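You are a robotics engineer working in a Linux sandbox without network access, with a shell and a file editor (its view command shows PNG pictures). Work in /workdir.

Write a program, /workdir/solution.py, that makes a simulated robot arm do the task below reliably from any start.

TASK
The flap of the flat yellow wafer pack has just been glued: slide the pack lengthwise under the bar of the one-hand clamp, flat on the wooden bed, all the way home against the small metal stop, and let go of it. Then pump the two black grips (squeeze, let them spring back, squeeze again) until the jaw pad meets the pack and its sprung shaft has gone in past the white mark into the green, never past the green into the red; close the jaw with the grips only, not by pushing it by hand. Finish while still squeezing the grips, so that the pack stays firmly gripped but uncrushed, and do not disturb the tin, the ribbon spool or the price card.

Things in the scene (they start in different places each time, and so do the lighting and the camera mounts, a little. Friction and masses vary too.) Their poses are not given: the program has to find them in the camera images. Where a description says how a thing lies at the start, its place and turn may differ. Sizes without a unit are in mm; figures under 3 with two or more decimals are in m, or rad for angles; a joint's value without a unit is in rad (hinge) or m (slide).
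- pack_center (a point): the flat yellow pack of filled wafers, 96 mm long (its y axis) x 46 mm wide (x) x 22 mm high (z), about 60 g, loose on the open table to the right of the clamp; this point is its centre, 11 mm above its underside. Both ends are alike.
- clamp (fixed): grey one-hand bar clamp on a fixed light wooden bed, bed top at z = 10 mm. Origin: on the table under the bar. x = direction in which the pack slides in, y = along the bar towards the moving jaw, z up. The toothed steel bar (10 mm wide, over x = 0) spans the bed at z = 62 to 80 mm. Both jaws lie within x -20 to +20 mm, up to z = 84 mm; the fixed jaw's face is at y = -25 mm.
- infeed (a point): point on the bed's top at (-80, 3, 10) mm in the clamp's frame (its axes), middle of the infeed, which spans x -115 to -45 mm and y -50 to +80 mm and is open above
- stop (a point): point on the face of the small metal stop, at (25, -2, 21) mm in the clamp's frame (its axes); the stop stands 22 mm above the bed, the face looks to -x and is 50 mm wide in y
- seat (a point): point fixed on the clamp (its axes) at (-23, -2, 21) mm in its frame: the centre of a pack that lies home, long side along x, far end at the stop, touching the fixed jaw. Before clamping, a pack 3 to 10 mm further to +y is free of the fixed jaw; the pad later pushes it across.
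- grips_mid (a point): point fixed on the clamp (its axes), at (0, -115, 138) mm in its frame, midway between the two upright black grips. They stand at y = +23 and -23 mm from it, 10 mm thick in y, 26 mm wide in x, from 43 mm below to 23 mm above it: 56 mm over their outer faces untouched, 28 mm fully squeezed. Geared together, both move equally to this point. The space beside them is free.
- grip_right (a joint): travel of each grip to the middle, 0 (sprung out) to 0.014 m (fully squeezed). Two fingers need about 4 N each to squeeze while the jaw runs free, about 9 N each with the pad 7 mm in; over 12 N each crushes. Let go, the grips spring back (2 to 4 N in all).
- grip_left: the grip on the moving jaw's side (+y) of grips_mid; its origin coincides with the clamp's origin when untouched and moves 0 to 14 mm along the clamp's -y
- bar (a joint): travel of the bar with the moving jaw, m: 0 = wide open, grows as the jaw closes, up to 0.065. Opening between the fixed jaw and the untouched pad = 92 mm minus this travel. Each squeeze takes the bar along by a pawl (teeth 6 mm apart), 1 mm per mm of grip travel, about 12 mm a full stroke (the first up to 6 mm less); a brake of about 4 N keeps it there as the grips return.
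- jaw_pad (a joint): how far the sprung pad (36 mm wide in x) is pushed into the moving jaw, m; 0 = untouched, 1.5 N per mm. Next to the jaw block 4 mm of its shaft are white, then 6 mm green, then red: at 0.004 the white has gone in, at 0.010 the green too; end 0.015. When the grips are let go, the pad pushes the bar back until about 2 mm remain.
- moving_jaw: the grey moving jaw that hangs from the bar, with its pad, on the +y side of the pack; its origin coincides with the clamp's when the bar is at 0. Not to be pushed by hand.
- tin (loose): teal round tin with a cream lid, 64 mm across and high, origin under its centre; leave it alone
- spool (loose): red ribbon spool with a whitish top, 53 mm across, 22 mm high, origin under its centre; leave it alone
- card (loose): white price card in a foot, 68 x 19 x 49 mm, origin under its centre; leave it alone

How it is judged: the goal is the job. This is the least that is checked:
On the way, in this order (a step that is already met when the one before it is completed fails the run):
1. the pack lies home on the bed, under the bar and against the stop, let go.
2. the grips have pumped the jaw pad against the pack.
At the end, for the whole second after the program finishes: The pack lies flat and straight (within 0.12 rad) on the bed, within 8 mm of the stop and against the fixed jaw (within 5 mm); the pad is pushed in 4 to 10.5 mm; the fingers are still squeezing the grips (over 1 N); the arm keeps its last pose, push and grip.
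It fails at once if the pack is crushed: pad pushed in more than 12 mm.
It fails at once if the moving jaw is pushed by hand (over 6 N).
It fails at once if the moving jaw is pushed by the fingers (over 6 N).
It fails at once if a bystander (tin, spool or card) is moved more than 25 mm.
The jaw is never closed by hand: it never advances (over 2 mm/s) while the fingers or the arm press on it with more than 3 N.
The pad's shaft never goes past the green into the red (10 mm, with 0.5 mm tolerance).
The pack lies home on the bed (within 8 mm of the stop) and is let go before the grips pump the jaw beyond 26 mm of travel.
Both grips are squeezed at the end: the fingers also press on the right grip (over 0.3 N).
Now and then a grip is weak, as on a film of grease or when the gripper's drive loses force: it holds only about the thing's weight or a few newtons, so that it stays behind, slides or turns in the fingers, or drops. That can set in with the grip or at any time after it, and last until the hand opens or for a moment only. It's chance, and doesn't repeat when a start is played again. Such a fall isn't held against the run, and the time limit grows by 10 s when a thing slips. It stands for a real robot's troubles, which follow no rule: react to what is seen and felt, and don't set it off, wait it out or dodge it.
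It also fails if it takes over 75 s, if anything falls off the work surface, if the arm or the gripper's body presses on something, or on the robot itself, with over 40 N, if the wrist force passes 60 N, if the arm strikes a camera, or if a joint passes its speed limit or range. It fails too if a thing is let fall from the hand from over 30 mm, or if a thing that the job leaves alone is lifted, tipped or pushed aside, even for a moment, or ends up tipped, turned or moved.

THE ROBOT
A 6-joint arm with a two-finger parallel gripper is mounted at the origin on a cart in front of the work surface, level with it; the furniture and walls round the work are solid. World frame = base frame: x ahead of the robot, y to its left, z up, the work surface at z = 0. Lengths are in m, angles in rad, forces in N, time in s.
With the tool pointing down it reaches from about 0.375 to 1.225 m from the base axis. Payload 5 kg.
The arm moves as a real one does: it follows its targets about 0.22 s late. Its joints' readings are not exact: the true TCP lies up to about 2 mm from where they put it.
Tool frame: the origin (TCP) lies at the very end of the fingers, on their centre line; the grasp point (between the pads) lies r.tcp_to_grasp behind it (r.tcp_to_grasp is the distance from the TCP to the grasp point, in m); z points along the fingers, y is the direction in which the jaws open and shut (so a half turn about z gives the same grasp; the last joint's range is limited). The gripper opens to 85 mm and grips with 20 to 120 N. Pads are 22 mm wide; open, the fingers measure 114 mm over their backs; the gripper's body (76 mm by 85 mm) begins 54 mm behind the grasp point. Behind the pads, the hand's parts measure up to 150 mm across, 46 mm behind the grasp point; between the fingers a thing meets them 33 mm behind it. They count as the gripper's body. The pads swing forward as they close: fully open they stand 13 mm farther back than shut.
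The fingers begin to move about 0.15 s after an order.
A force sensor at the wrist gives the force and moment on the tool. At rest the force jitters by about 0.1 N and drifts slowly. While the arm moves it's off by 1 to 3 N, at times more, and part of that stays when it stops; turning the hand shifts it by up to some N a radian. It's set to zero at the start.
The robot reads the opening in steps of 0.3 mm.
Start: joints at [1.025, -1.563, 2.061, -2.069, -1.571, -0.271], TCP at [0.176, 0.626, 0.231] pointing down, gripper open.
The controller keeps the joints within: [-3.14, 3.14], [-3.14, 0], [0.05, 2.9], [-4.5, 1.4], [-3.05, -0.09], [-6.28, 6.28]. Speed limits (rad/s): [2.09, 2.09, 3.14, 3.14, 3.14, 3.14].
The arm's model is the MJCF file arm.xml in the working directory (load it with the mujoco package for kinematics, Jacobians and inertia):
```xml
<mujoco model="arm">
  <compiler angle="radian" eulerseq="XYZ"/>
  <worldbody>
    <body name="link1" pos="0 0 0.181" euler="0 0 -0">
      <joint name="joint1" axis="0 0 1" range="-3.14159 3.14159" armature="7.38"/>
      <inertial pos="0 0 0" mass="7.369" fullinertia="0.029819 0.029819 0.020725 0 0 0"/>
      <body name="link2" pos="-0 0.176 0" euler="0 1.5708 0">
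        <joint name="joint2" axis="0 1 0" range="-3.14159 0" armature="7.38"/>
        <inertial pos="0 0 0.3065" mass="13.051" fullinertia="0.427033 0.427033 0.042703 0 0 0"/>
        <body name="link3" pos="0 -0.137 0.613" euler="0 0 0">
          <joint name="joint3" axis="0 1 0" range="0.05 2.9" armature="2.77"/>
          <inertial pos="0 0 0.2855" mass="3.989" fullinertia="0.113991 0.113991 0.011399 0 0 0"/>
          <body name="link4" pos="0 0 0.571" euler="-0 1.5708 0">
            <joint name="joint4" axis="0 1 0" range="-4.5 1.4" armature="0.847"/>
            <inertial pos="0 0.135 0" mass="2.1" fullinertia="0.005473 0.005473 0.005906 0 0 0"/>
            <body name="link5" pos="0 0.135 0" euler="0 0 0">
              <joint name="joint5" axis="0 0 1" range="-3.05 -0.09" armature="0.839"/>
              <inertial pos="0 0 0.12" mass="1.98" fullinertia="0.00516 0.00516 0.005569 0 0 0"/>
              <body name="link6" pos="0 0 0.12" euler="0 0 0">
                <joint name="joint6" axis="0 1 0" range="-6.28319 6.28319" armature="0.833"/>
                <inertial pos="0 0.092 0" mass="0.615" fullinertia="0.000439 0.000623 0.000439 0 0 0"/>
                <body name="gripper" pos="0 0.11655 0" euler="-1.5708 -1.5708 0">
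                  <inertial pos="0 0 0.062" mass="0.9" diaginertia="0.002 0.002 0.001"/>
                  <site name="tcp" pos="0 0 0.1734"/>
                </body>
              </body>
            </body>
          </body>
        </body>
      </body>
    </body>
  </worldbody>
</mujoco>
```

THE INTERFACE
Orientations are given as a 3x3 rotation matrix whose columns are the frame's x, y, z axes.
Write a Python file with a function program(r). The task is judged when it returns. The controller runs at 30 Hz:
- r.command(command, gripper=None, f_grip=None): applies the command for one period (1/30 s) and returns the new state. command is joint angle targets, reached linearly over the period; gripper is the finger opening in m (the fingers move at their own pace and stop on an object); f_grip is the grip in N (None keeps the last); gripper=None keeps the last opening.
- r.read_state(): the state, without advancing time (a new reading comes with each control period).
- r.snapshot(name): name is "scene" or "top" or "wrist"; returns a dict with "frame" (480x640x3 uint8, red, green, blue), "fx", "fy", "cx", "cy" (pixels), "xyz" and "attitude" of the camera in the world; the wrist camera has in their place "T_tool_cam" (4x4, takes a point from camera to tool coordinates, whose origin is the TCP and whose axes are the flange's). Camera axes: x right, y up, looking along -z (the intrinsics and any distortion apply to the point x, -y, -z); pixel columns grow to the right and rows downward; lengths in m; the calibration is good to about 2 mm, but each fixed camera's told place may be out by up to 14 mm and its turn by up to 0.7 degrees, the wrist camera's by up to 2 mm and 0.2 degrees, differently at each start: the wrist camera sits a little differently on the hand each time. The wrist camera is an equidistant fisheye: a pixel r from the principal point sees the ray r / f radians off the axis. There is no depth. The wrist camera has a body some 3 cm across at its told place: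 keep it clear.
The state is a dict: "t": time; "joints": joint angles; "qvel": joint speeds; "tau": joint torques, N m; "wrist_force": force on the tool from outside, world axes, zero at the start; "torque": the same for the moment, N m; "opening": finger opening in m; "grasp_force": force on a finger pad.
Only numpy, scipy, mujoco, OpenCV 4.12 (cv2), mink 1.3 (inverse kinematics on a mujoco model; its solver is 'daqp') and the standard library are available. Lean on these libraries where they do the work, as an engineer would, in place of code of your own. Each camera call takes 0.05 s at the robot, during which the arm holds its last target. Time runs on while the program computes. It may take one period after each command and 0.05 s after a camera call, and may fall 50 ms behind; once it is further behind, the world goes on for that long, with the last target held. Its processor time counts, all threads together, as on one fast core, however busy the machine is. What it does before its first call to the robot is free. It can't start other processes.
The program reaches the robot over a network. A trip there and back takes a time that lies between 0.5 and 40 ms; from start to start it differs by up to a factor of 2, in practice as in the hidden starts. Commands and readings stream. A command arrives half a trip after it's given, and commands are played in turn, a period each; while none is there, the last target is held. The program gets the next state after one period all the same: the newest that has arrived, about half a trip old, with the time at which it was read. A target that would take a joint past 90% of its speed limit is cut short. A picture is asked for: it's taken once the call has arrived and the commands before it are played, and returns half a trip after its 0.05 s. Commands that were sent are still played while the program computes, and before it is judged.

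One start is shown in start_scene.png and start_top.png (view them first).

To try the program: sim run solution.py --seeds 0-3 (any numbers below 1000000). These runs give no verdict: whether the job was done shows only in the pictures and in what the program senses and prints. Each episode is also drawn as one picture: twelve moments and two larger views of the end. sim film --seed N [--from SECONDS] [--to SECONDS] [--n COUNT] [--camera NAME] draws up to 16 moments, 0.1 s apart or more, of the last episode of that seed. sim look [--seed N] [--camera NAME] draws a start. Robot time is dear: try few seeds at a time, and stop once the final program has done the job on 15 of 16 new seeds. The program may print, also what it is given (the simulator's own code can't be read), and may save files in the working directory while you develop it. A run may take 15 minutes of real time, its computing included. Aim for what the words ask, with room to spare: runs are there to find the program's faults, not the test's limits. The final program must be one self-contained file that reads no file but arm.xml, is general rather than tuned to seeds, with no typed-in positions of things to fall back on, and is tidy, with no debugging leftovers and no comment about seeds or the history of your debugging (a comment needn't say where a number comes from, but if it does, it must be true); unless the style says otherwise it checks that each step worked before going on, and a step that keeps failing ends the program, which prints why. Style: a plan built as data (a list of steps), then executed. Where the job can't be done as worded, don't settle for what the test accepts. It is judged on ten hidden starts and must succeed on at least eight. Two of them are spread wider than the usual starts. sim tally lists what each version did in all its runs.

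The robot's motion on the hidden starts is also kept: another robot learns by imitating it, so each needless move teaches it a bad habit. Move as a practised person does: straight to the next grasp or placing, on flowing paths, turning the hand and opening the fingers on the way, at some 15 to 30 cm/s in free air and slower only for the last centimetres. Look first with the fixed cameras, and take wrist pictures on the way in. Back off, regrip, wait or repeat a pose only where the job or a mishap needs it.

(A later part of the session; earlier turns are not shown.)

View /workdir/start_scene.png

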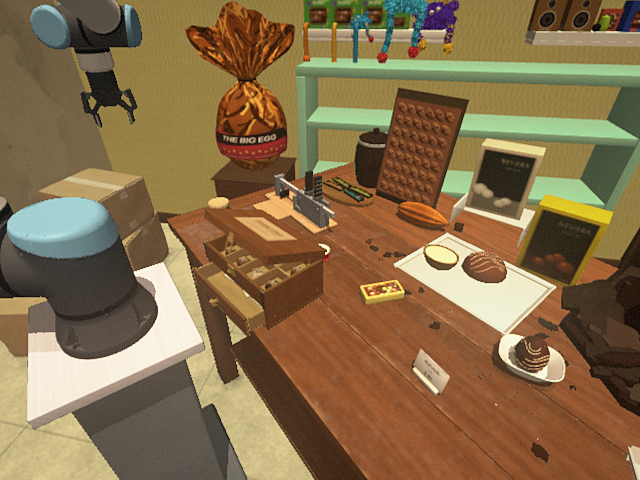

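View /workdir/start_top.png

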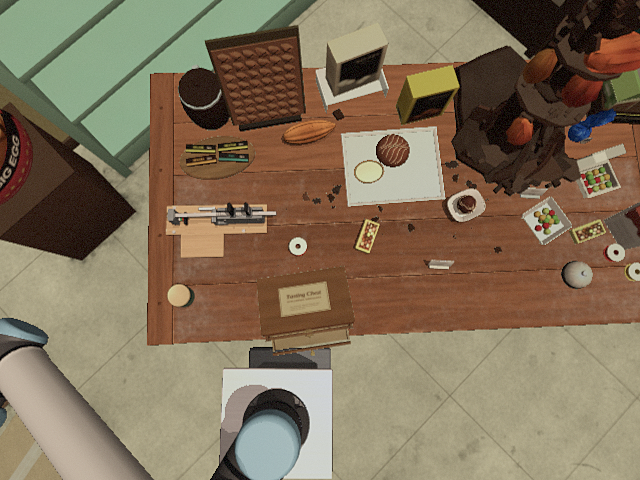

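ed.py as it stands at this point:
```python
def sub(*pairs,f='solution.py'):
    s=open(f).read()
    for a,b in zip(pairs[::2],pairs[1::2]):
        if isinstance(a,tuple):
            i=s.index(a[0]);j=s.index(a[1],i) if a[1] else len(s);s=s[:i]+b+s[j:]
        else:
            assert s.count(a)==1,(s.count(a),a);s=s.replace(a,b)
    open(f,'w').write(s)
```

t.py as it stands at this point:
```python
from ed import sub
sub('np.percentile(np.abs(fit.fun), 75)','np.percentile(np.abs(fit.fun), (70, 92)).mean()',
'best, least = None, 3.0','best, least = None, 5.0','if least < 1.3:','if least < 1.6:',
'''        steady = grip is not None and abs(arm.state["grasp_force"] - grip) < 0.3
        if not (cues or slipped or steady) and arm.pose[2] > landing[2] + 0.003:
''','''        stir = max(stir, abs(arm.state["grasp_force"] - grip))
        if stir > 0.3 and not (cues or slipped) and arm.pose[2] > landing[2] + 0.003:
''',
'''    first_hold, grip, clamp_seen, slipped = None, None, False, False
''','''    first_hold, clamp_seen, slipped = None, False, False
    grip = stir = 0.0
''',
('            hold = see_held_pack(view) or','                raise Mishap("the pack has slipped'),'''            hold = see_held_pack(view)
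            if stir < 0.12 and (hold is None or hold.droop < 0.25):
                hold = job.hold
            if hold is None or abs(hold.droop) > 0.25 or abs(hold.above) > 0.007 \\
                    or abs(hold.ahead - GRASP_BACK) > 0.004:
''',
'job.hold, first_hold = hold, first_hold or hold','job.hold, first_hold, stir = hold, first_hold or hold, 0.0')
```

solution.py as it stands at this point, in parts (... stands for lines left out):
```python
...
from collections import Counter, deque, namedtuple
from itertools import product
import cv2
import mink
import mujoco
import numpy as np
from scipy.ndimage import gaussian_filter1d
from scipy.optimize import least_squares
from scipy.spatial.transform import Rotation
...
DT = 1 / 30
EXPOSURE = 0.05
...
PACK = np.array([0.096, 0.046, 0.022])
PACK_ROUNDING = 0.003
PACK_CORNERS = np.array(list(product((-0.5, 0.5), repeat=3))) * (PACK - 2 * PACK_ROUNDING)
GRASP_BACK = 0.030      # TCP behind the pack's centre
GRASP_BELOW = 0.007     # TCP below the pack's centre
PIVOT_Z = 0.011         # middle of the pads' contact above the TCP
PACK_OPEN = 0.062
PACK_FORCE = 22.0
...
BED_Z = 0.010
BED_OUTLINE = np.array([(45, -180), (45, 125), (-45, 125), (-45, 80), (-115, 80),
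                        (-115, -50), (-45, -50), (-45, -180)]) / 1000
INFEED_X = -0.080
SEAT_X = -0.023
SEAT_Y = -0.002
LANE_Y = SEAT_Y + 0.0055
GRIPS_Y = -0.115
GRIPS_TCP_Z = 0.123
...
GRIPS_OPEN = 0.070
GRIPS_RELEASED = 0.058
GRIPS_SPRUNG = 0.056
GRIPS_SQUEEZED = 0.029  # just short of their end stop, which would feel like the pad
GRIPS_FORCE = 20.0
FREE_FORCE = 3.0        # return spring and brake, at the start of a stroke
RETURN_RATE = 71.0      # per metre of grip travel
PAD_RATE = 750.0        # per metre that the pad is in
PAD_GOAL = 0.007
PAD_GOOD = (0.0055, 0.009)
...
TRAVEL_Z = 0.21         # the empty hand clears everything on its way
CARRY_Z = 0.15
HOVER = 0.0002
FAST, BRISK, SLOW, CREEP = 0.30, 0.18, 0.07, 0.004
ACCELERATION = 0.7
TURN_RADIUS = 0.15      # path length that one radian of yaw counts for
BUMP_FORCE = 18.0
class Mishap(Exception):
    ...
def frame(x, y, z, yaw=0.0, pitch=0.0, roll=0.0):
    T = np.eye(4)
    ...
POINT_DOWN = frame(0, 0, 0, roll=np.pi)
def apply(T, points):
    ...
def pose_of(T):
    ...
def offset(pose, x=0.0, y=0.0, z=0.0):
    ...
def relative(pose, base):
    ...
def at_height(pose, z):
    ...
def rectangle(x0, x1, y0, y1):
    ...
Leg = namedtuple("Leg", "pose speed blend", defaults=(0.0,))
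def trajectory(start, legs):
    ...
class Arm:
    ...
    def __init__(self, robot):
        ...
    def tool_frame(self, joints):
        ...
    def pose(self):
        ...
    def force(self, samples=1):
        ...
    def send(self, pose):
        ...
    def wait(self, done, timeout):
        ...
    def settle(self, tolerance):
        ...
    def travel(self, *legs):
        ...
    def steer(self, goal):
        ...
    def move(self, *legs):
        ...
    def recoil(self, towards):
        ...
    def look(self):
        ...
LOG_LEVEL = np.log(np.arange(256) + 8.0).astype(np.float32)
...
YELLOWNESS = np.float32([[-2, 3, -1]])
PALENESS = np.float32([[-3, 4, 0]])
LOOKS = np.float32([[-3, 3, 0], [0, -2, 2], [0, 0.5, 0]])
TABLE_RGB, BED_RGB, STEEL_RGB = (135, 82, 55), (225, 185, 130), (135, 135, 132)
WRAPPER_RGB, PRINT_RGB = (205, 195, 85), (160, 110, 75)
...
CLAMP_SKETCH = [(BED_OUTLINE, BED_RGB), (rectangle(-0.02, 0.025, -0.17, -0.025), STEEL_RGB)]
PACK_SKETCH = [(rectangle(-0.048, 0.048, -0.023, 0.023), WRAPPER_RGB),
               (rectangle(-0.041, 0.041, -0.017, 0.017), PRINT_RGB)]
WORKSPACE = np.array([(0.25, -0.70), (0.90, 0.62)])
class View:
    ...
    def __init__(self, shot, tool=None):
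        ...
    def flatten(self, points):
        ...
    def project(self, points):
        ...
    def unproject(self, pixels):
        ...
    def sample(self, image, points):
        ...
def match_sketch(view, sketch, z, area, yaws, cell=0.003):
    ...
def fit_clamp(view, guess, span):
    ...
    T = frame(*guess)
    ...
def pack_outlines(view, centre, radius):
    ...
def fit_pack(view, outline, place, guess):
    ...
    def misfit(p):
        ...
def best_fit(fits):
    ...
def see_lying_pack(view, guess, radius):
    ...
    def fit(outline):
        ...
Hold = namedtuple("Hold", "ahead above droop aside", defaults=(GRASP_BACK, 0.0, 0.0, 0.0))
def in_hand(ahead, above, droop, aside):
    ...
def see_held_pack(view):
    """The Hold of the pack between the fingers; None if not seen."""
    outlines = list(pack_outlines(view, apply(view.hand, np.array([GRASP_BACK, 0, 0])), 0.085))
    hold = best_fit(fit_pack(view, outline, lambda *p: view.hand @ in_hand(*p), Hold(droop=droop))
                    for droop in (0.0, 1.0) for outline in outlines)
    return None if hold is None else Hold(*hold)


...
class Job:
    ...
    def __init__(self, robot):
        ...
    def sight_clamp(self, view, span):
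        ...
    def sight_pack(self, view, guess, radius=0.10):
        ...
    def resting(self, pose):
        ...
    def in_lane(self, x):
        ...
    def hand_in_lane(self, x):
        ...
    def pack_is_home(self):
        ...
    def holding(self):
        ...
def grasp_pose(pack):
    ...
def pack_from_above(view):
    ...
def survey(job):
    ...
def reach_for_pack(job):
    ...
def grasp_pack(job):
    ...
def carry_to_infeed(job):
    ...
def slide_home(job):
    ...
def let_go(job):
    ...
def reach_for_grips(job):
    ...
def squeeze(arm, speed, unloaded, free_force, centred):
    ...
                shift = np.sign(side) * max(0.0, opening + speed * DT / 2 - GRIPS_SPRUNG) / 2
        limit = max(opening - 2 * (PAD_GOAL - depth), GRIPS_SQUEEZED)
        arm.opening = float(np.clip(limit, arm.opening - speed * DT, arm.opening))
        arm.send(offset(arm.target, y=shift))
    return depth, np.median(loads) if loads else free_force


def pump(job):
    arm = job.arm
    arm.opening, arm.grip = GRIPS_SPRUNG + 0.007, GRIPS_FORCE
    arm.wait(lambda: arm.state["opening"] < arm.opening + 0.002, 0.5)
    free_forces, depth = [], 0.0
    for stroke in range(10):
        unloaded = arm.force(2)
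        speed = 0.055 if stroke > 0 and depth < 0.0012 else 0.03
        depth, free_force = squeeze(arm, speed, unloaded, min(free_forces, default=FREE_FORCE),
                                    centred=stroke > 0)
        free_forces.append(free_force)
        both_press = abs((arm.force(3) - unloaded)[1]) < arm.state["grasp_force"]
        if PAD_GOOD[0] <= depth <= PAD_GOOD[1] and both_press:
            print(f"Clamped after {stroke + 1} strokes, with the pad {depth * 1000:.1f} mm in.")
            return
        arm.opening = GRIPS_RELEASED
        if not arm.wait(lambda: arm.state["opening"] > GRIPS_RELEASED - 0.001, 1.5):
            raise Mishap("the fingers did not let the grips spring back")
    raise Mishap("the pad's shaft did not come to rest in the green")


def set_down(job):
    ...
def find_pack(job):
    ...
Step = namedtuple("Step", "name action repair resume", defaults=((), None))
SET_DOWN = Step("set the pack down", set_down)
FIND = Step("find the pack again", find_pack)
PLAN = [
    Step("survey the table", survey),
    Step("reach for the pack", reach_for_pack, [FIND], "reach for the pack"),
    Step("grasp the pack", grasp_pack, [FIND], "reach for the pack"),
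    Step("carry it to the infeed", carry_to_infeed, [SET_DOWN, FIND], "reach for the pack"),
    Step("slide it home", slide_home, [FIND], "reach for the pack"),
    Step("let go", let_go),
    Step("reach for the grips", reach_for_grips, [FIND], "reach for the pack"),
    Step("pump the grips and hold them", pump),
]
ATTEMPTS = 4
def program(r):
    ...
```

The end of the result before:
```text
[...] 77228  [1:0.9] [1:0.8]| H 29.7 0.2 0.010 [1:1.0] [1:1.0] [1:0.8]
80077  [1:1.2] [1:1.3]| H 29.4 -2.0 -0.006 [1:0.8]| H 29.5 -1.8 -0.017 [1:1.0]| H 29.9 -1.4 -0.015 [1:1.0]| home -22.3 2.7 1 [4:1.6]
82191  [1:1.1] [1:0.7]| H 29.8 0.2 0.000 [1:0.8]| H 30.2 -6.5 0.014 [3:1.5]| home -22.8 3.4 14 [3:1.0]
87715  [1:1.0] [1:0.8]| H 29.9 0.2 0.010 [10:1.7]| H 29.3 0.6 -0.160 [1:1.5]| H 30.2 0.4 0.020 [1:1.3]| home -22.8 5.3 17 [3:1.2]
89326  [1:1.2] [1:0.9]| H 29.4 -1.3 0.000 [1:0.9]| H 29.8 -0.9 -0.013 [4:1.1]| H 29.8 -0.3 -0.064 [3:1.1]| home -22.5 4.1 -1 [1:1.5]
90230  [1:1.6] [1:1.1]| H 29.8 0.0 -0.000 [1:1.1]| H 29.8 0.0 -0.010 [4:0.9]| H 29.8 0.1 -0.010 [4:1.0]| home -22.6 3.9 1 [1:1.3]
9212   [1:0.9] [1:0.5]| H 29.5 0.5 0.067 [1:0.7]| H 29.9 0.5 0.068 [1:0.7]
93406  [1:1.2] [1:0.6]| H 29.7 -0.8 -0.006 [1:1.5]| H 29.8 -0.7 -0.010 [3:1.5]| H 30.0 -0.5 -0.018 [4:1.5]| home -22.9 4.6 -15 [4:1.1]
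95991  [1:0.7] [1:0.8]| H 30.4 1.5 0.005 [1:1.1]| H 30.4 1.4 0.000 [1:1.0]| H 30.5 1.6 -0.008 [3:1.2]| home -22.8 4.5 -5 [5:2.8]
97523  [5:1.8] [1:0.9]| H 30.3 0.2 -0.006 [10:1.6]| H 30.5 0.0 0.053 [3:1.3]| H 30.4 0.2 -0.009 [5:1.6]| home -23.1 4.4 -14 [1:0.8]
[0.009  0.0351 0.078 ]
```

```bash
cd /workdir; cat > t.py <<'E'
from ed import sub
sub(('    hold = best_fit(fit_pack','# ------'),'''    for droop in (0.0, 1.0):
        hold = best_fit(fit_pack(view, rim, lambda *p: view.hand @ in_hand(*p), Hold(droop=droop))
                        for rim in outlines)
        if hold is not None:
            return Hold(*hold)
    return None


''',
'''def pump(job):
''','''def pump(job):
    """Squeeze and release until the pad's shaft is in the green, and keep that last squeeze."""
''')
E
python t.py; awk 'length>100' solution.py; sed -n '/- the steps/,$p' solution.py | sed -n '1,100p;215,400p'; sim run solution.py --seeds 200-215 | sed 's/(forces.*limit)//' | grep -v printed: | tee o.txt
```

```text
# ---------------------------------------------------------------- the steps

class Job:
    """What the steps share: the arm and what is known of the scene."""

    def __init__(self, robot):
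        self.arm = Arm(robot)
        self.clamp = None
        self.pack = None            # where the pack lies, or can be laid down
        self.hold = None
        self.unloaded = None        # the wrist force's reading while nothing touches
        self.surveyed_pack = None   # the top camera's guess, until the wrist camera has checked it

    def sight_clamp(self, view, span):
        clamp = fit_clamp(view, self.clamp, span)
        if clamp is not None:
            self.clamp = clamp
        return clamp is not None

    def sight_pack(self, view, guess, radius=0.10):
        pack = see_lying_pack(view, self.resting(guess), radius)
        if pack is not None and self.resting(pack)[2] != pack[2]:
            pack = see_lying_pack(view, self.resting(pack), 0.08)
        if pack is None:
            return False
        self.pack = pack
        if self.surveyed_pack is not None:
            # The top camera misplaces the clamp by about as much as the pack.
            self.clamp[:2] += (pack - self.surveyed_pack)[:2]
            self.surveyed_pack = None
        return True

    def resting(self, pose):
        """The pose at the height of the centre of a pack lying there, on the bed or the table."""
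        place = relative(pose, self.clamp)[:2].tolist()
        on_bed = cv2.pointPolygonTest(np.float32(BED_OUTLINE), place, False) > 0
        return at_height(pose, PACK[2] / 2 + BED_Z * on_bed)

    def in_lane(self, x):
        """The pose of a pack on its way in, with its centre at x."""
        return offset(self.clamp, x, LANE_Y, BED_Z + PACK[2] / 2)

    def hand_in_lane(self, x):
        """The hand's pose that holds the pack there."""
        return offset(self.in_lane(x), -self.hold.ahead, -self.hold.aside, HOVER - GRASP_BELOW)

    def pack_is_home(self):
        x, y, _, turn = relative(self.pack, self.in_lane(SEAT_X))
        return x > -0.003 and abs(y) < 0.008 and abs(turn) < 0.08

    def holding(self):
        return abs(self.arm.state["opening"] - PACK[1]) < 0.005


def grasp_pose(pack):
    return offset(pack, -GRASP_BACK, 0, -GRASP_BELOW)


def pack_from_above(view):
    pack, score = match_sketch(view, PACK_SKETCH, PACK[2], WORKSPACE,
                               np.radians(np.arange(-90, 90, 7.5)))
    if score < 0.45:
        raise Mishap("the top camera does not show the pack lying flat")
    return pack


def survey(job):
    view = View(job.arm.robot.snapshot("top"))
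    clamp, score = match_sketch(view, CLAMP_SKETCH, BED_Z, WORKSPACE,
                                np.radians(np.arange(-60, 61, 4)), cell=0.005)
    job.clamp = at_height(clamp, 0.0)
    if score < 0.5 or not job.sight_clamp(view, 0.012):
        raise Mishap("the top camera does not show the clamp")
    job.pack = job.surveyed_pack = job.resting(pack_from_above(view))


def reach_for_pack(job):
    """Bring the open fingers round the pack's near end, correcting by pictures on the way down."""
    arm = job.arm
    arm.opening, arm.grip = PACK_OPEN, PACK_FORCE
    grasp = grasp_pose(job.pack)
    ahead, aside, above, turn = relative(arm.target, grasp)
    close_by = np.hypot(ahead, aside) < 0.08 and above < 0.10
    if close_by and abs(aside) < 0.004 and abs(turn) < 0.08:
        legs = [Leg(grasp, SLOW)]
    else:
        clear = grasp[2] + max(above, 0.04) if close_by else TRAVEL_Z
        blend = 0.012 if close_by else 0.08
        legs = [Leg(at_height(grasp, clear), FAST, blend),
                Leg(offset(grasp, z=0.03), BRISK), Leg(grasp, SLOW)]
        if arm.target[2] < clear - 0.01:
            legs.insert(0, Leg(at_height(arm.target, clear), BRISK, blend / 2))
    ranges, seen = [] if close_by else [0.19, 0.09], False
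    for _ in arm.travel(*legs):
        descending = arm.target[2] < arm.pose[2] - 0.003
        if ranges and descending and np.linalg.norm((arm.target - grasp)[:3]) < ranges[0]:
            ranges.pop(0)
            seen |= job.sight_pack(arm.look(), job.pack)
            if not ranges and not seen:
                raise Mishap("the wrist camera does not show the pack lying flat")

    The pad's depth follows from the finger force. The order never leads the fingers by more
    than the pad has left to go, so their delay cannot crush the pack. The hand yields sideways
    until both fingers share the load. Gives the pad's depth and the force of the free run.
    """
    openings, loads = deque(maxlen=12), []
    for _ in range(round(4.0 / DT)):
        opening, force = arm.state["opening"], arm.state["grasp_force"]
        openings.append(opening)
        travel = max(0.0, (GRIPS_SPRUNG - opening) / 2)
        load = force - RETURN_RATE * travel
        depth = max(0.0, (load - free_force) / PAD_RATE)
        if 0.007 < travel < 0.012 and abs(load - FREE_FORCE) < 0.7:
            loads.append(load)
        at_end = opening < GRIPS_SQUEEZED + 0.0005 and depth < PAD_GOOD[0]
        at_rest = len(openings) == openings.maxlen and np.ptp(openings) < 0.0005
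        if at_end or at_rest:
            break
        side = (arm.force() - unloaded)[1]
        shift = 0.00015 * np.clip(side, -8, 8) * DT
        if not centred and force > 0.5:
            centred = True
            if abs(side) > 0.8:
                shift = np.sign(side) * max(0.0, opening + speed * DT / 2 - GRIPS_SPRUNG) / 2
        limit = max(opening - 2 * (PAD_GOAL - depth), GRIPS_SQUEEZED)
        arm.opening = float(np.clip(limit, arm.opening - speed * DT, arm.opening))
        arm.send(offset(arm.target, y=shift))
    return depth, np.median(loads) if loads else free_force


def pump(job):
    """Squeeze and release until the pad's shaft is in the green, and keep that last squeeze."""
    arm = job.arm
    arm.opening, arm.grip = GRIPS_SPRUNG + 0.007, GRIPS_FORCE
    arm.wait(lambda: arm.state["opening"] < arm.opening + 0.002, 0.5)
    free_forces, depth = [], 0.0
    for stroke in range(10):
        unloaded = arm.force(2)
        speed = 0.055 if stroke > 0 and depth < 0.0012 else 0.03
        depth, free_force = squeeze(arm, speed, unloaded, min(free_forces, default=FREE_FORCE),
                                    centred=stroke > 0)
        free_forces.append(free_force)
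        both_press = abs((arm.force(3) - unloaded)[1]) < arm.state["grasp_force"]
        if PAD_GOOD[0] <= depth <= PAD_GOOD[1] and both_press:
            print(f"Clamped after {stroke + 1} strokes, with the pad {depth * 1000:.1f} mm in.")
            return
        arm.opening = GRIPS_RELEASED
        if not arm.wait(lambda: arm.state["opening"] > GRIPS_RELEASED - 0.001, 1.5):
            raise Mishap("the fingers did not let the grips spring back")
    raise Mishap("the pad's shaft did not come to rest in the green")


def set_down(job):
    """Lay a pack that is still in the fingers flat: nose first, then roll it down about that."""
    arm = job.arm
    arm.settle(0.004)
    if not job.holding():
        return
    hold = see_held_pack(arm.look())
    if hold is None:
        raise Mishap("the pack is not seen in the fingers")
    nose = np.array([PACK[0] / 2, 0, -PACK[2] / 2])
    spot = offset(job.pack, *nose)
    arc = [offset(spot, *((0, 0, 0.003) - apply(in_hand(*hold._replace(droop=droop)), nose)))
           for droop in np.linspace(hold.droop, 0, 8)]
    arc = [at_height(pose, max(pose[2], spot[2] + 0.002)) for pose in arc]
    over = at_height(arc[0], max(arm.target[2], arc[0][2]))
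    arm.move(Leg(over, BRISK, 0.02), *(Leg(pose, SLOW) for pose in arc))
    arm.settle(0.002)


def find_pack(job):
    """Open the hand and look for the pack: from here, from higher up, then from the top camera."""
    arm = job.arm
    arm.opening = PACK_OPEN
    arm.wait(lambda: arm.state["opening"] > PACK_OPEN - 0.001, 1.0)
    arm.settle(0.001)
    below = np.append(offset(arm.pose, GRASP_BACK)[:3], job.clamp[3])
    if job.sight_pack(arm.look(), below, 0.16):
        return
    height = arm.pose[2] + 0.05
    for _ in arm.travel(Leg(at_height(arm.target, TRAVEL_Z), BRISK)):
        if arm.pose[2] > height:
            height = np.inf
            if job.sight_pack(arm.look(), below, 0.16):
                return
    arm.settle(0.003)
    if not job.sight_pack(arm.look(), below, 0.25):
        job.pack = job.resting(pack_from_above(View(arm.robot.snapshot("top"))))


# ---------------------------------------------------------------- the plan

Step = namedtuple("Step", "name action repair resume", defaults=((), None))

SET_DOWN = Step("set the pack down", set_down)
FIND = Step("find the pack again", find_pack)

PLAN = [
    Step("survey the table", survey),
    Step("reach for the pack", reach_for_pack, [FIND], "reach for the pack"),
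    Step("grasp the pack", grasp_pack, [FIND], "reach for the pack"),
    Step("carry it to the infeed", carry_to_infeed, [SET_DOWN, FIND], "reach for the pack"),
    Step("slide it home", slide_home, [FIND], "reach for the pack"),
    Step("let go", let_go),
    Step("reach for the grips", reach_for_grips, [FIND], "reach for the pack"),
    Step("pump the grips and hold them", pump),
]
ATTEMPTS = 4


def program(r):
    job = Job(r)
    names = [step.name for step in PLAN]
    todo, failures = list(PLAN), Counter()
    while todo:
        step = todo[0]
        try:
            step.action(job)
            todo.pop(0)
        except Mishap as mishap:
            failures[step.name] += 1
            if failures[step.name] == ATTEMPTS:
                print(f"Giving up: '{step.name}' keeps failing: {mishap}.")
                return
            print(f"'{step.name}' failed: {mishap}.")
            if step.resume:
                todo = step.repair + PLAN[names.index(step.resume):]
seed 200: ran (20.57 s, 0.47 s of it while the program computed)
  peaks : {'wrist_N': 17.08, 'joint_speed': 0.42}
    Clamped after 4 strokes, with the pad 7.0 mm in.
seed 201: ran (20.16 s, 0.47 s of it while the program computed)
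  peaks : {'wrist_N': 18.82, 'joint_speed': 0.43}
    Clamped after 4 strokes, with the pad 7.2 mm in.
seed 202: ran (19.87 s, 0.47 s of it while the program computed)
  peaks : {'wrist_N': 16.15, 'joint_speed': 0.38}
    Clamped after 4 strokes, with the pad 7.0 mm in.
seed 203: ran (20.77 s, 0.44 s of it while the program computed)
  peaks : {'wrist_N': 20.38, 'joint_speed': 0.42}
    Clamped after 4 strokes, with the pad 7.1 mm in.
seed 204: ran (22.0 s, 0.41 s of it while the program computed)
  peaks : {'wrist_N': 18.87, 'joint_speed': 0.39}
    Clamped after 5 strokes, with the pad 7.2 mm in.
seed 205: ran (21.14 s, 0.42 s of it while the program computed)
  peaks : {'wrist_N': 18.41, 'joint_speed': 0.42}
    Clamped after 4 strokes, with the pad 7.0 mm in.
seed 206: ran (20.14 s, 0.34 s of it while the program computed)
  peaks : {'wrist_N': 26.23, 'joint_speed': 0.39}
    Clamped after 3 strokes, with the pad 7.0 mm in.
seed 207: ran (20.19 s, 0.25 s of it while the program computed)
  peaks : {'wrist_N': 18.08, 'joint_speed': 0.42}
    Clamped after 4 strokes, with the pad 7.2 mm in.
seed 208: ran (18.85 s, 0.45 s of it while the program computed)
  peaks : {'wrist_N': 21.09, 'joint_speed': 0.38}
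    Clamped after 3 strokes, with the pad 7.0 mm in.
seed 209: ran (21.17 s, 0.38 s of it while the program computed)
  peaks : {'wrist_N': 19.17, 'joint_speed': 0.4}
    Clamped after 5 strokes, with the pad 7.3 mm in.
seed 210: ran (21.49 s, 0.36 s of it while the program computed)
  peaks : {'wrist_N': 16.47, 'joint_speed': 0.43}
    Clamped after 5 strokes, with the pad 7.2 mm in.
seed 211: ran (20.11 s, 0.41 s of it while the program computed)
  peaks : {'wrist_N': 17.73, 'joint_speed': 0.39}
    Clamped after 4 strokes, with the pad 7.0 mm in.
seed 212: ran (21.15 s, 0.32 s of it while the program computed)
  peaks : {'wrist_N': 16.42, 'joint_speed': 0.37}
    Clamped after 5 strokes, with the pad 7.2 mm in.
seed 213: ran (20.27 s, 0.33 s of it while the program computed)
  peaks : {'wrist_N': 20.95, 'joint_speed': 0.38}
    Clamped after 4 strokes, with the pad 7.0 mm in.
seed 214: ran (20.5 s, 0.34 s of it while the program computed)
  peaks : {'wrist_N': 19.03, 'joint_speed': 0.41}
    Clamped after 4 strokes, with the pad 7.0 mm in.
seed 215: ran (20.41 s, 0.38 s of it while the program computed)
  peaks : {'wrist_N': 17.68, 'joint_speed': 0.38}
    Clamped after 4 strokes, with the pad 7.0 mm in.
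seed 200 drawn, picture: /workdir/pics/film_49_200.png
seed 201 drawn, picture: /workdir/pics/film_49_201.png
seed 202 drawn, picture: /workdir/pics/film_49_202.png
seed 203 drawn, picture: /workdir/pics/film_49_203.png
seed 204 drawn, picture: /workdir/pics/film_49_204.png
seed 205 drawn, picture: /workdir/pics/film_49_205.png
seed 206 drawn, picture: /workdir/pics/film_49_206.png
seed 207 drawn, picture: /workdir/pics/film_49_207.png
seed 208 drawn, picture: /workdir/pics/film_49_208.png
seed 209 drawn, picture: /workdir/pics/film_49_209.png
seed 210 drawn, picture: /workdir/pics/film_49_210.png
seed 211 drawn, picture: /workdir/pics/film_49_211.png
seed 212 drawn, picture: /workdir/pics/film_49_212.png
seed 213 drawn, picture: /workdir/pics/film_49_213.png
seed 214 drawn, picture: /workdir/pics/film_49_214.png
seed 215 drawn, picture: /workdir/pics/film_49_215.png
16 run
```

```bash
cd /workdir; python -c "
import cv2,numpy as np
F=[cv2.imread(f'pics/film_49_{s}.png') for s in range(200,216)]
g=lambda im:np.vstack([np.hstack(im[i:i+4]) for i in range(0,16,4)])
cv2.imwrite('m1.png',g([cv2.convertScaleAbs(cv2.resize(f[845:975,110:260],None,fx=3,fy=3,interpolation=cv2.INTER_CUBIC),alpha=1.3) for f in F]))
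cv2.imwrite('m2.png',g([cv2.resize(cv2.addWeighted(f[60:210,70:270],.9,f[510:660,970:1170],.9,0),None,fx=2.2,fy=2.2,interpolation=cv2.INTER_CUBIC) for f in F]))
"; sim tally
```

View /workdir/m1.png

View /workdir/m2.png

```text
versions 1-4: 5 runs
version 5, dev.py: 4 runs, on seeds 1-4; peak wrist force 21 N, highest fall 0 mm, largest shift of a thing to be left alone 0 mm
version 6, dev.py: 6 runs, on seeds 11,20,24,44-45,57; peak wrist force 20 N, highest fall 0 mm, largest shift of a thing to be left alone 0 mm
version 7, dev.py: 10 runs, on seeds 100-109; peak wrist force 21 N, highest fall 0 mm, largest shift of a thing to be left alone 0 mm
version 8, dev_inj.py: 1 runs, on seeds 110; peak wrist force 21 N, highest fall 0 mm, largest shift of a thing to be left alone 0 mm
version 9, dev_inj.py: 1 runs, on seeds 111; peak wrist force 18 N, highest fall 107 mm, largest shift of a thing to be left alone 0 mm
version 10, dev_inj.py: 1 runs, on seeds 112; peak wrist force 17 N, highest fall 96 mm, largest shift of a thing to be left alone 0 mm
version 11, dev_inj.py: 1 runs, on seeds 113; peak wrist force 20 N, highest fall 106 mm, largest shift of a thing to be left alone 0 mm
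version 12, dev_inj.py: 1 runs, on seeds 114; peak wrist force 17 N, highest fall 0 mm, largest shift of a thing to be left alone 0 mm
version 13, dev_inj.py: 1 runs, on seeds 115; peak wrist force 17 N, highest fall 0 mm, largest shift of a thing to be left alone 0 mm
version 14, dev_inj.py: 1 runs, on seeds 116; peak wrist force 20 N, highest fall 0 mm, largest shift of a thing to be left alone 0 mm
version 15, dev_inj.py: 1 runs, on seeds 117; peak wrist force 7 N, highest fall 4 mm, largest shift of a thing to be left alone 0 mm
version 16, solution.py as it stands: 16 runs, on seeds 200-215; peak wrist force 26 N, highest fall 0 mm, largest shift of a thing to be left alone 0 mm
```

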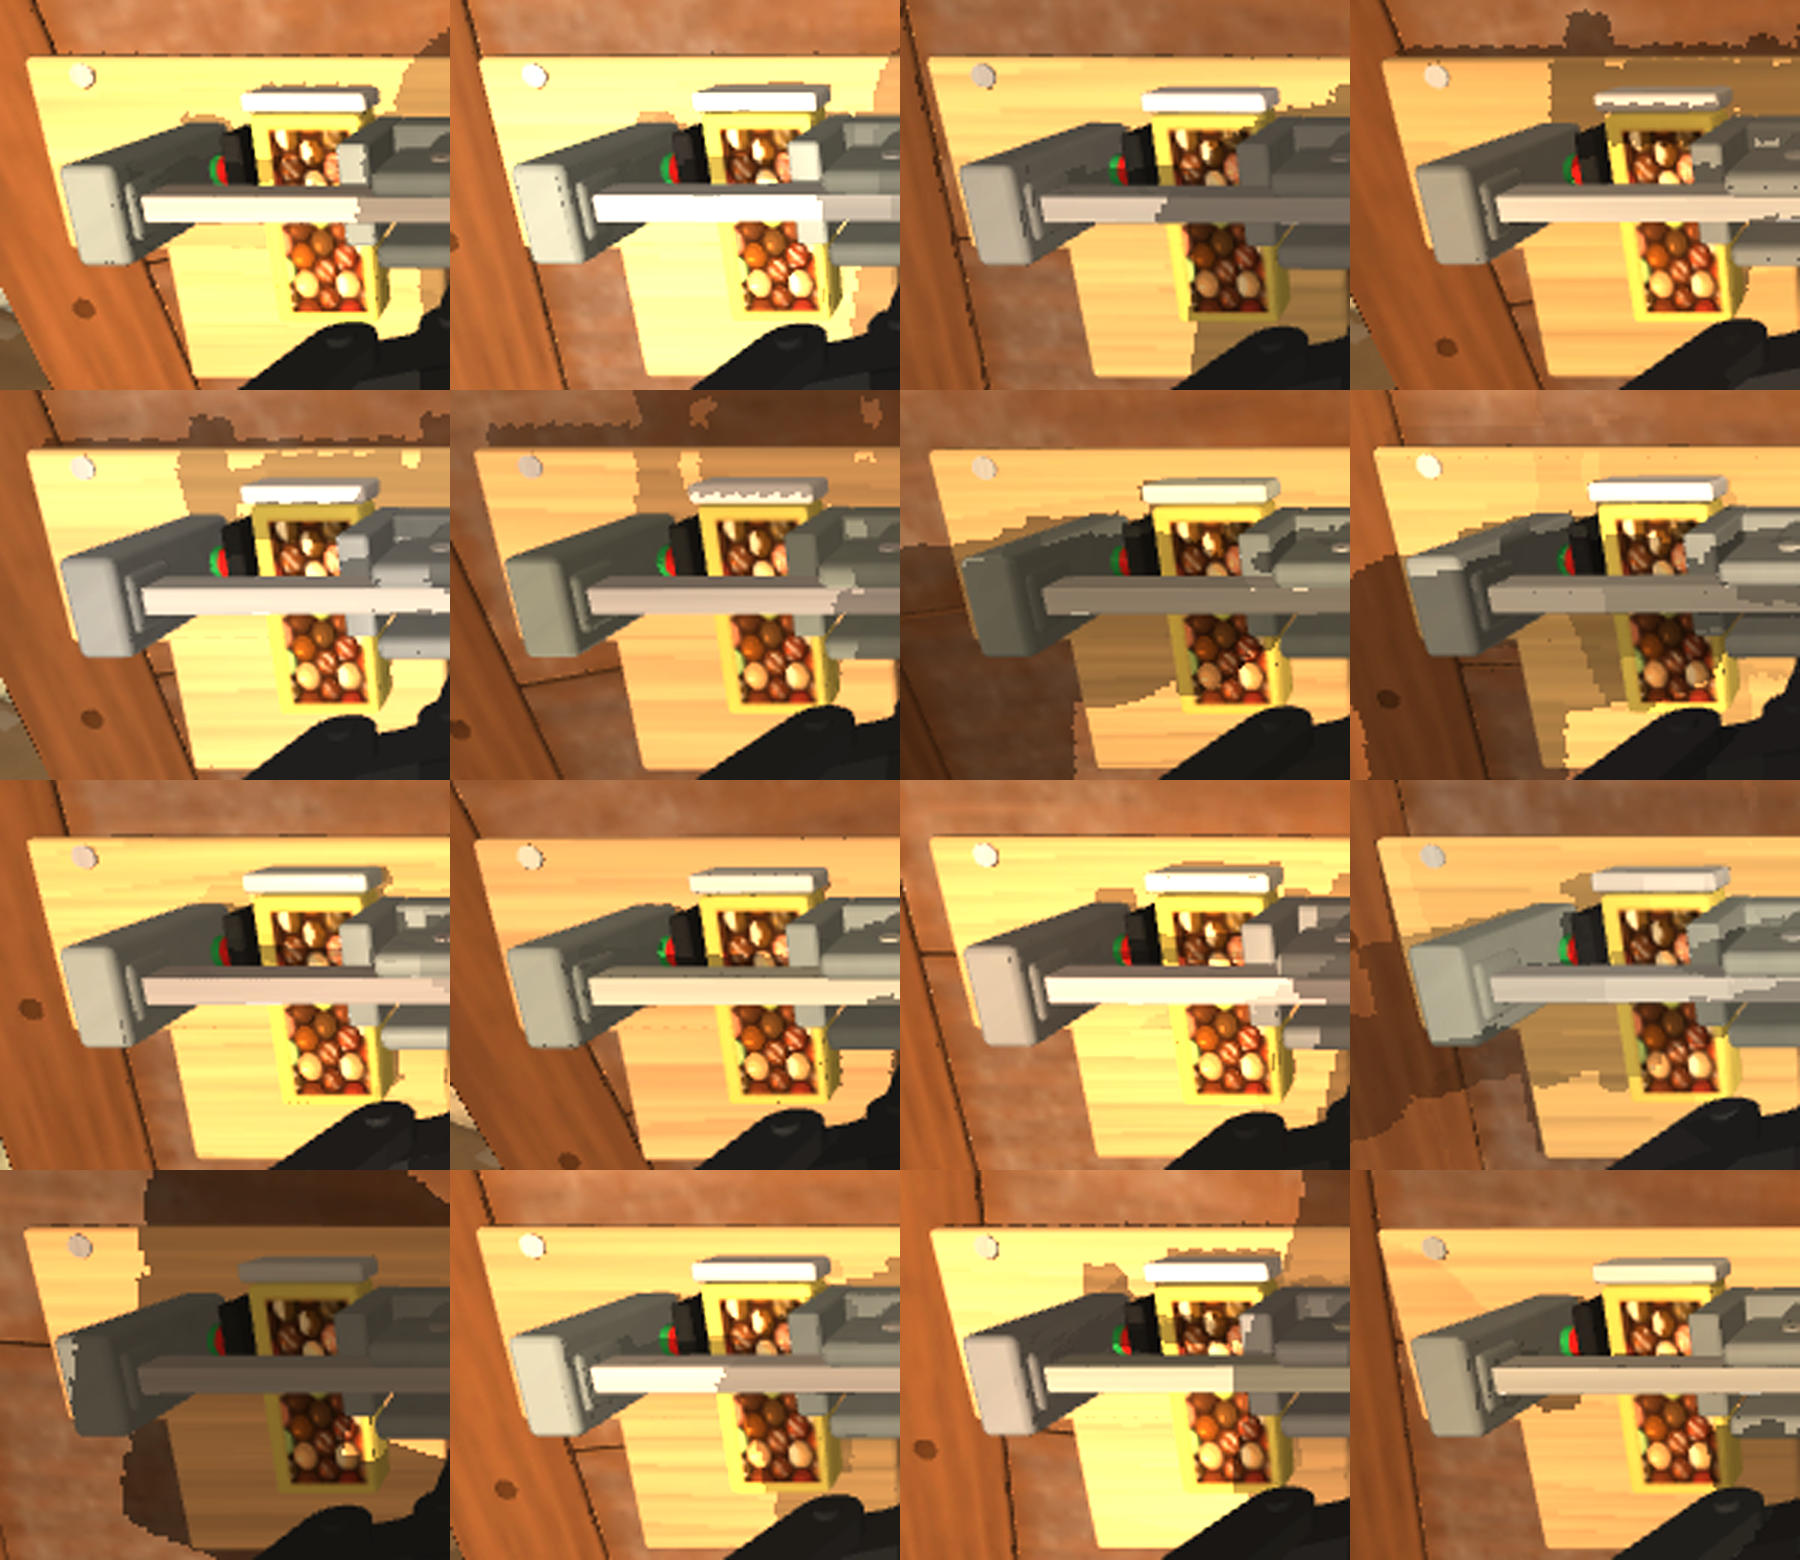

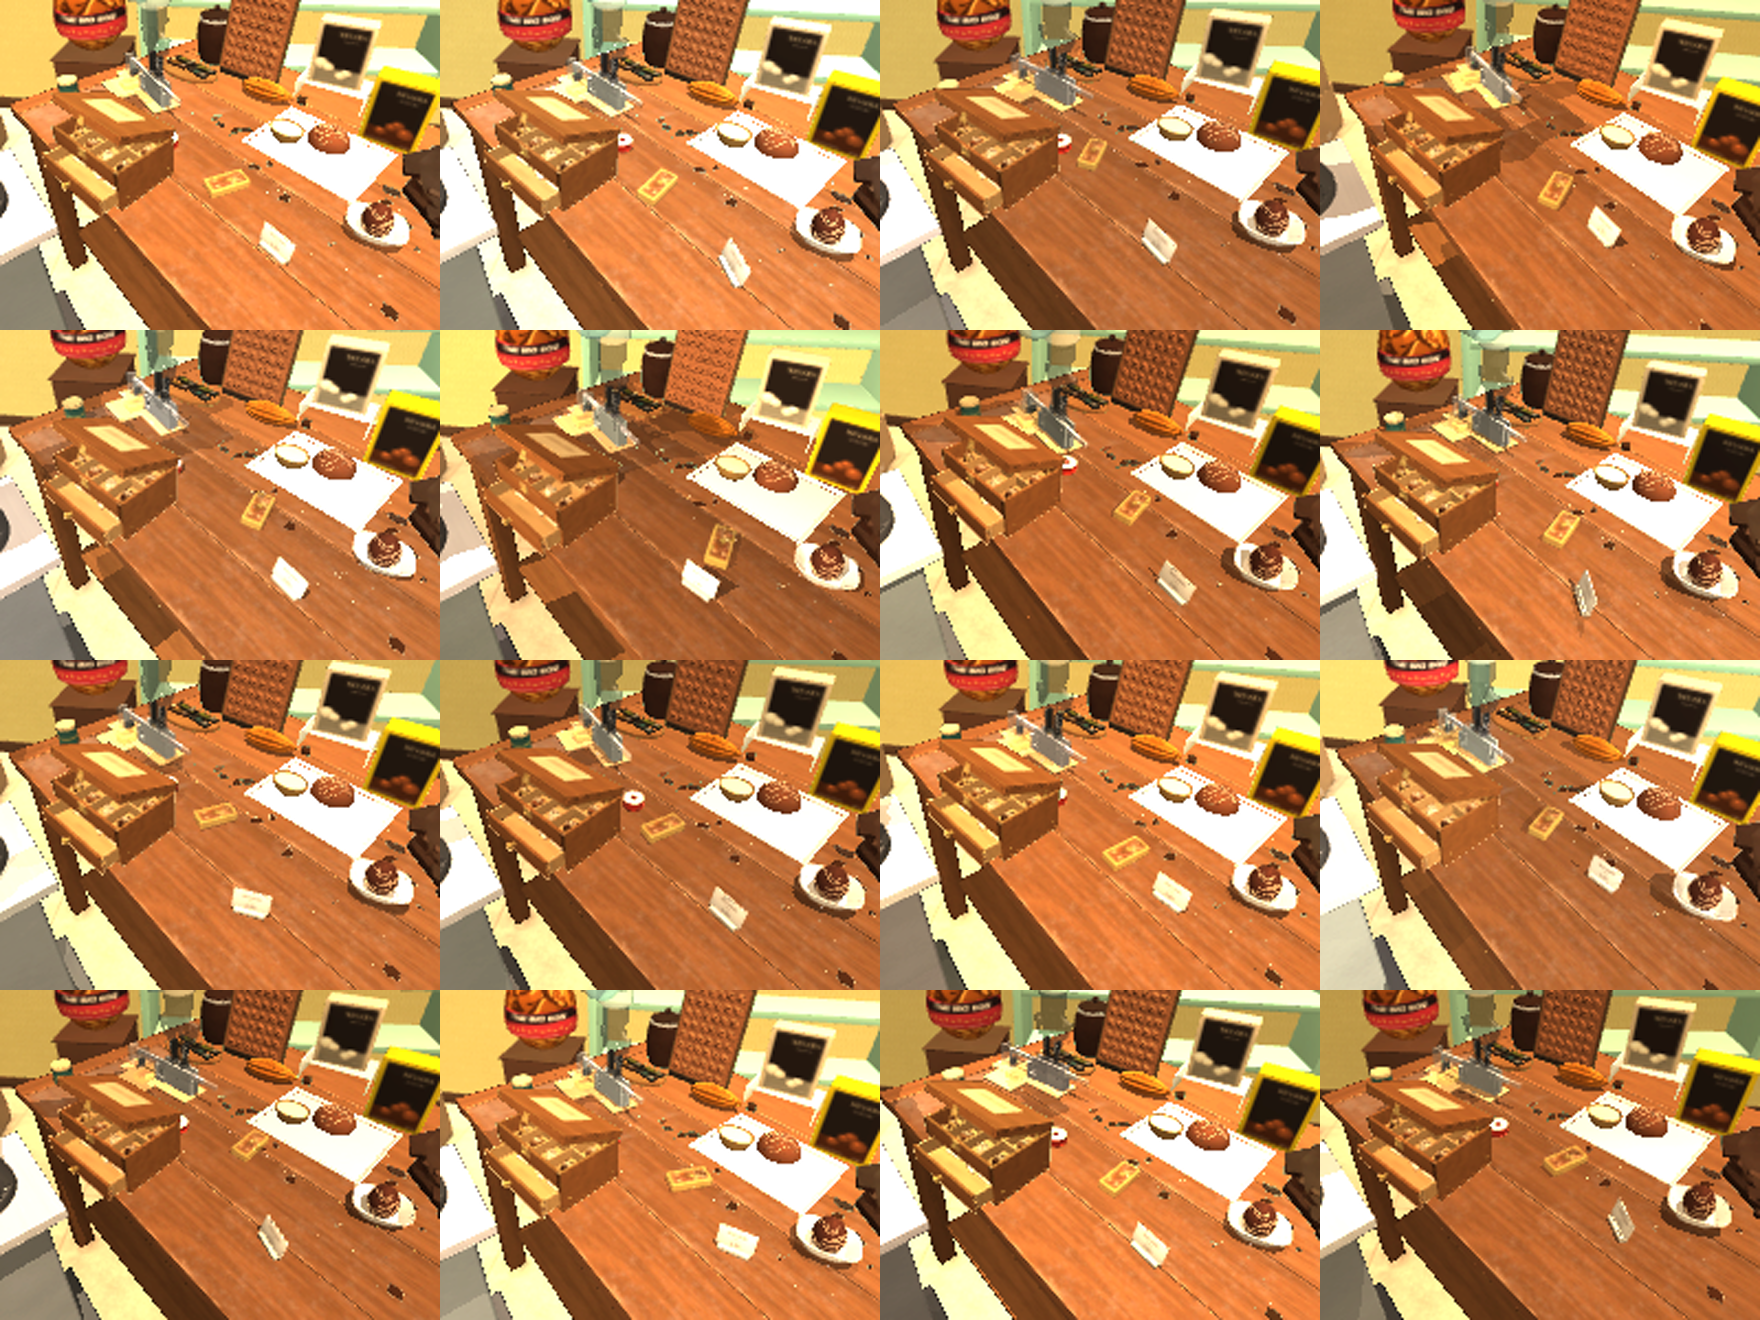

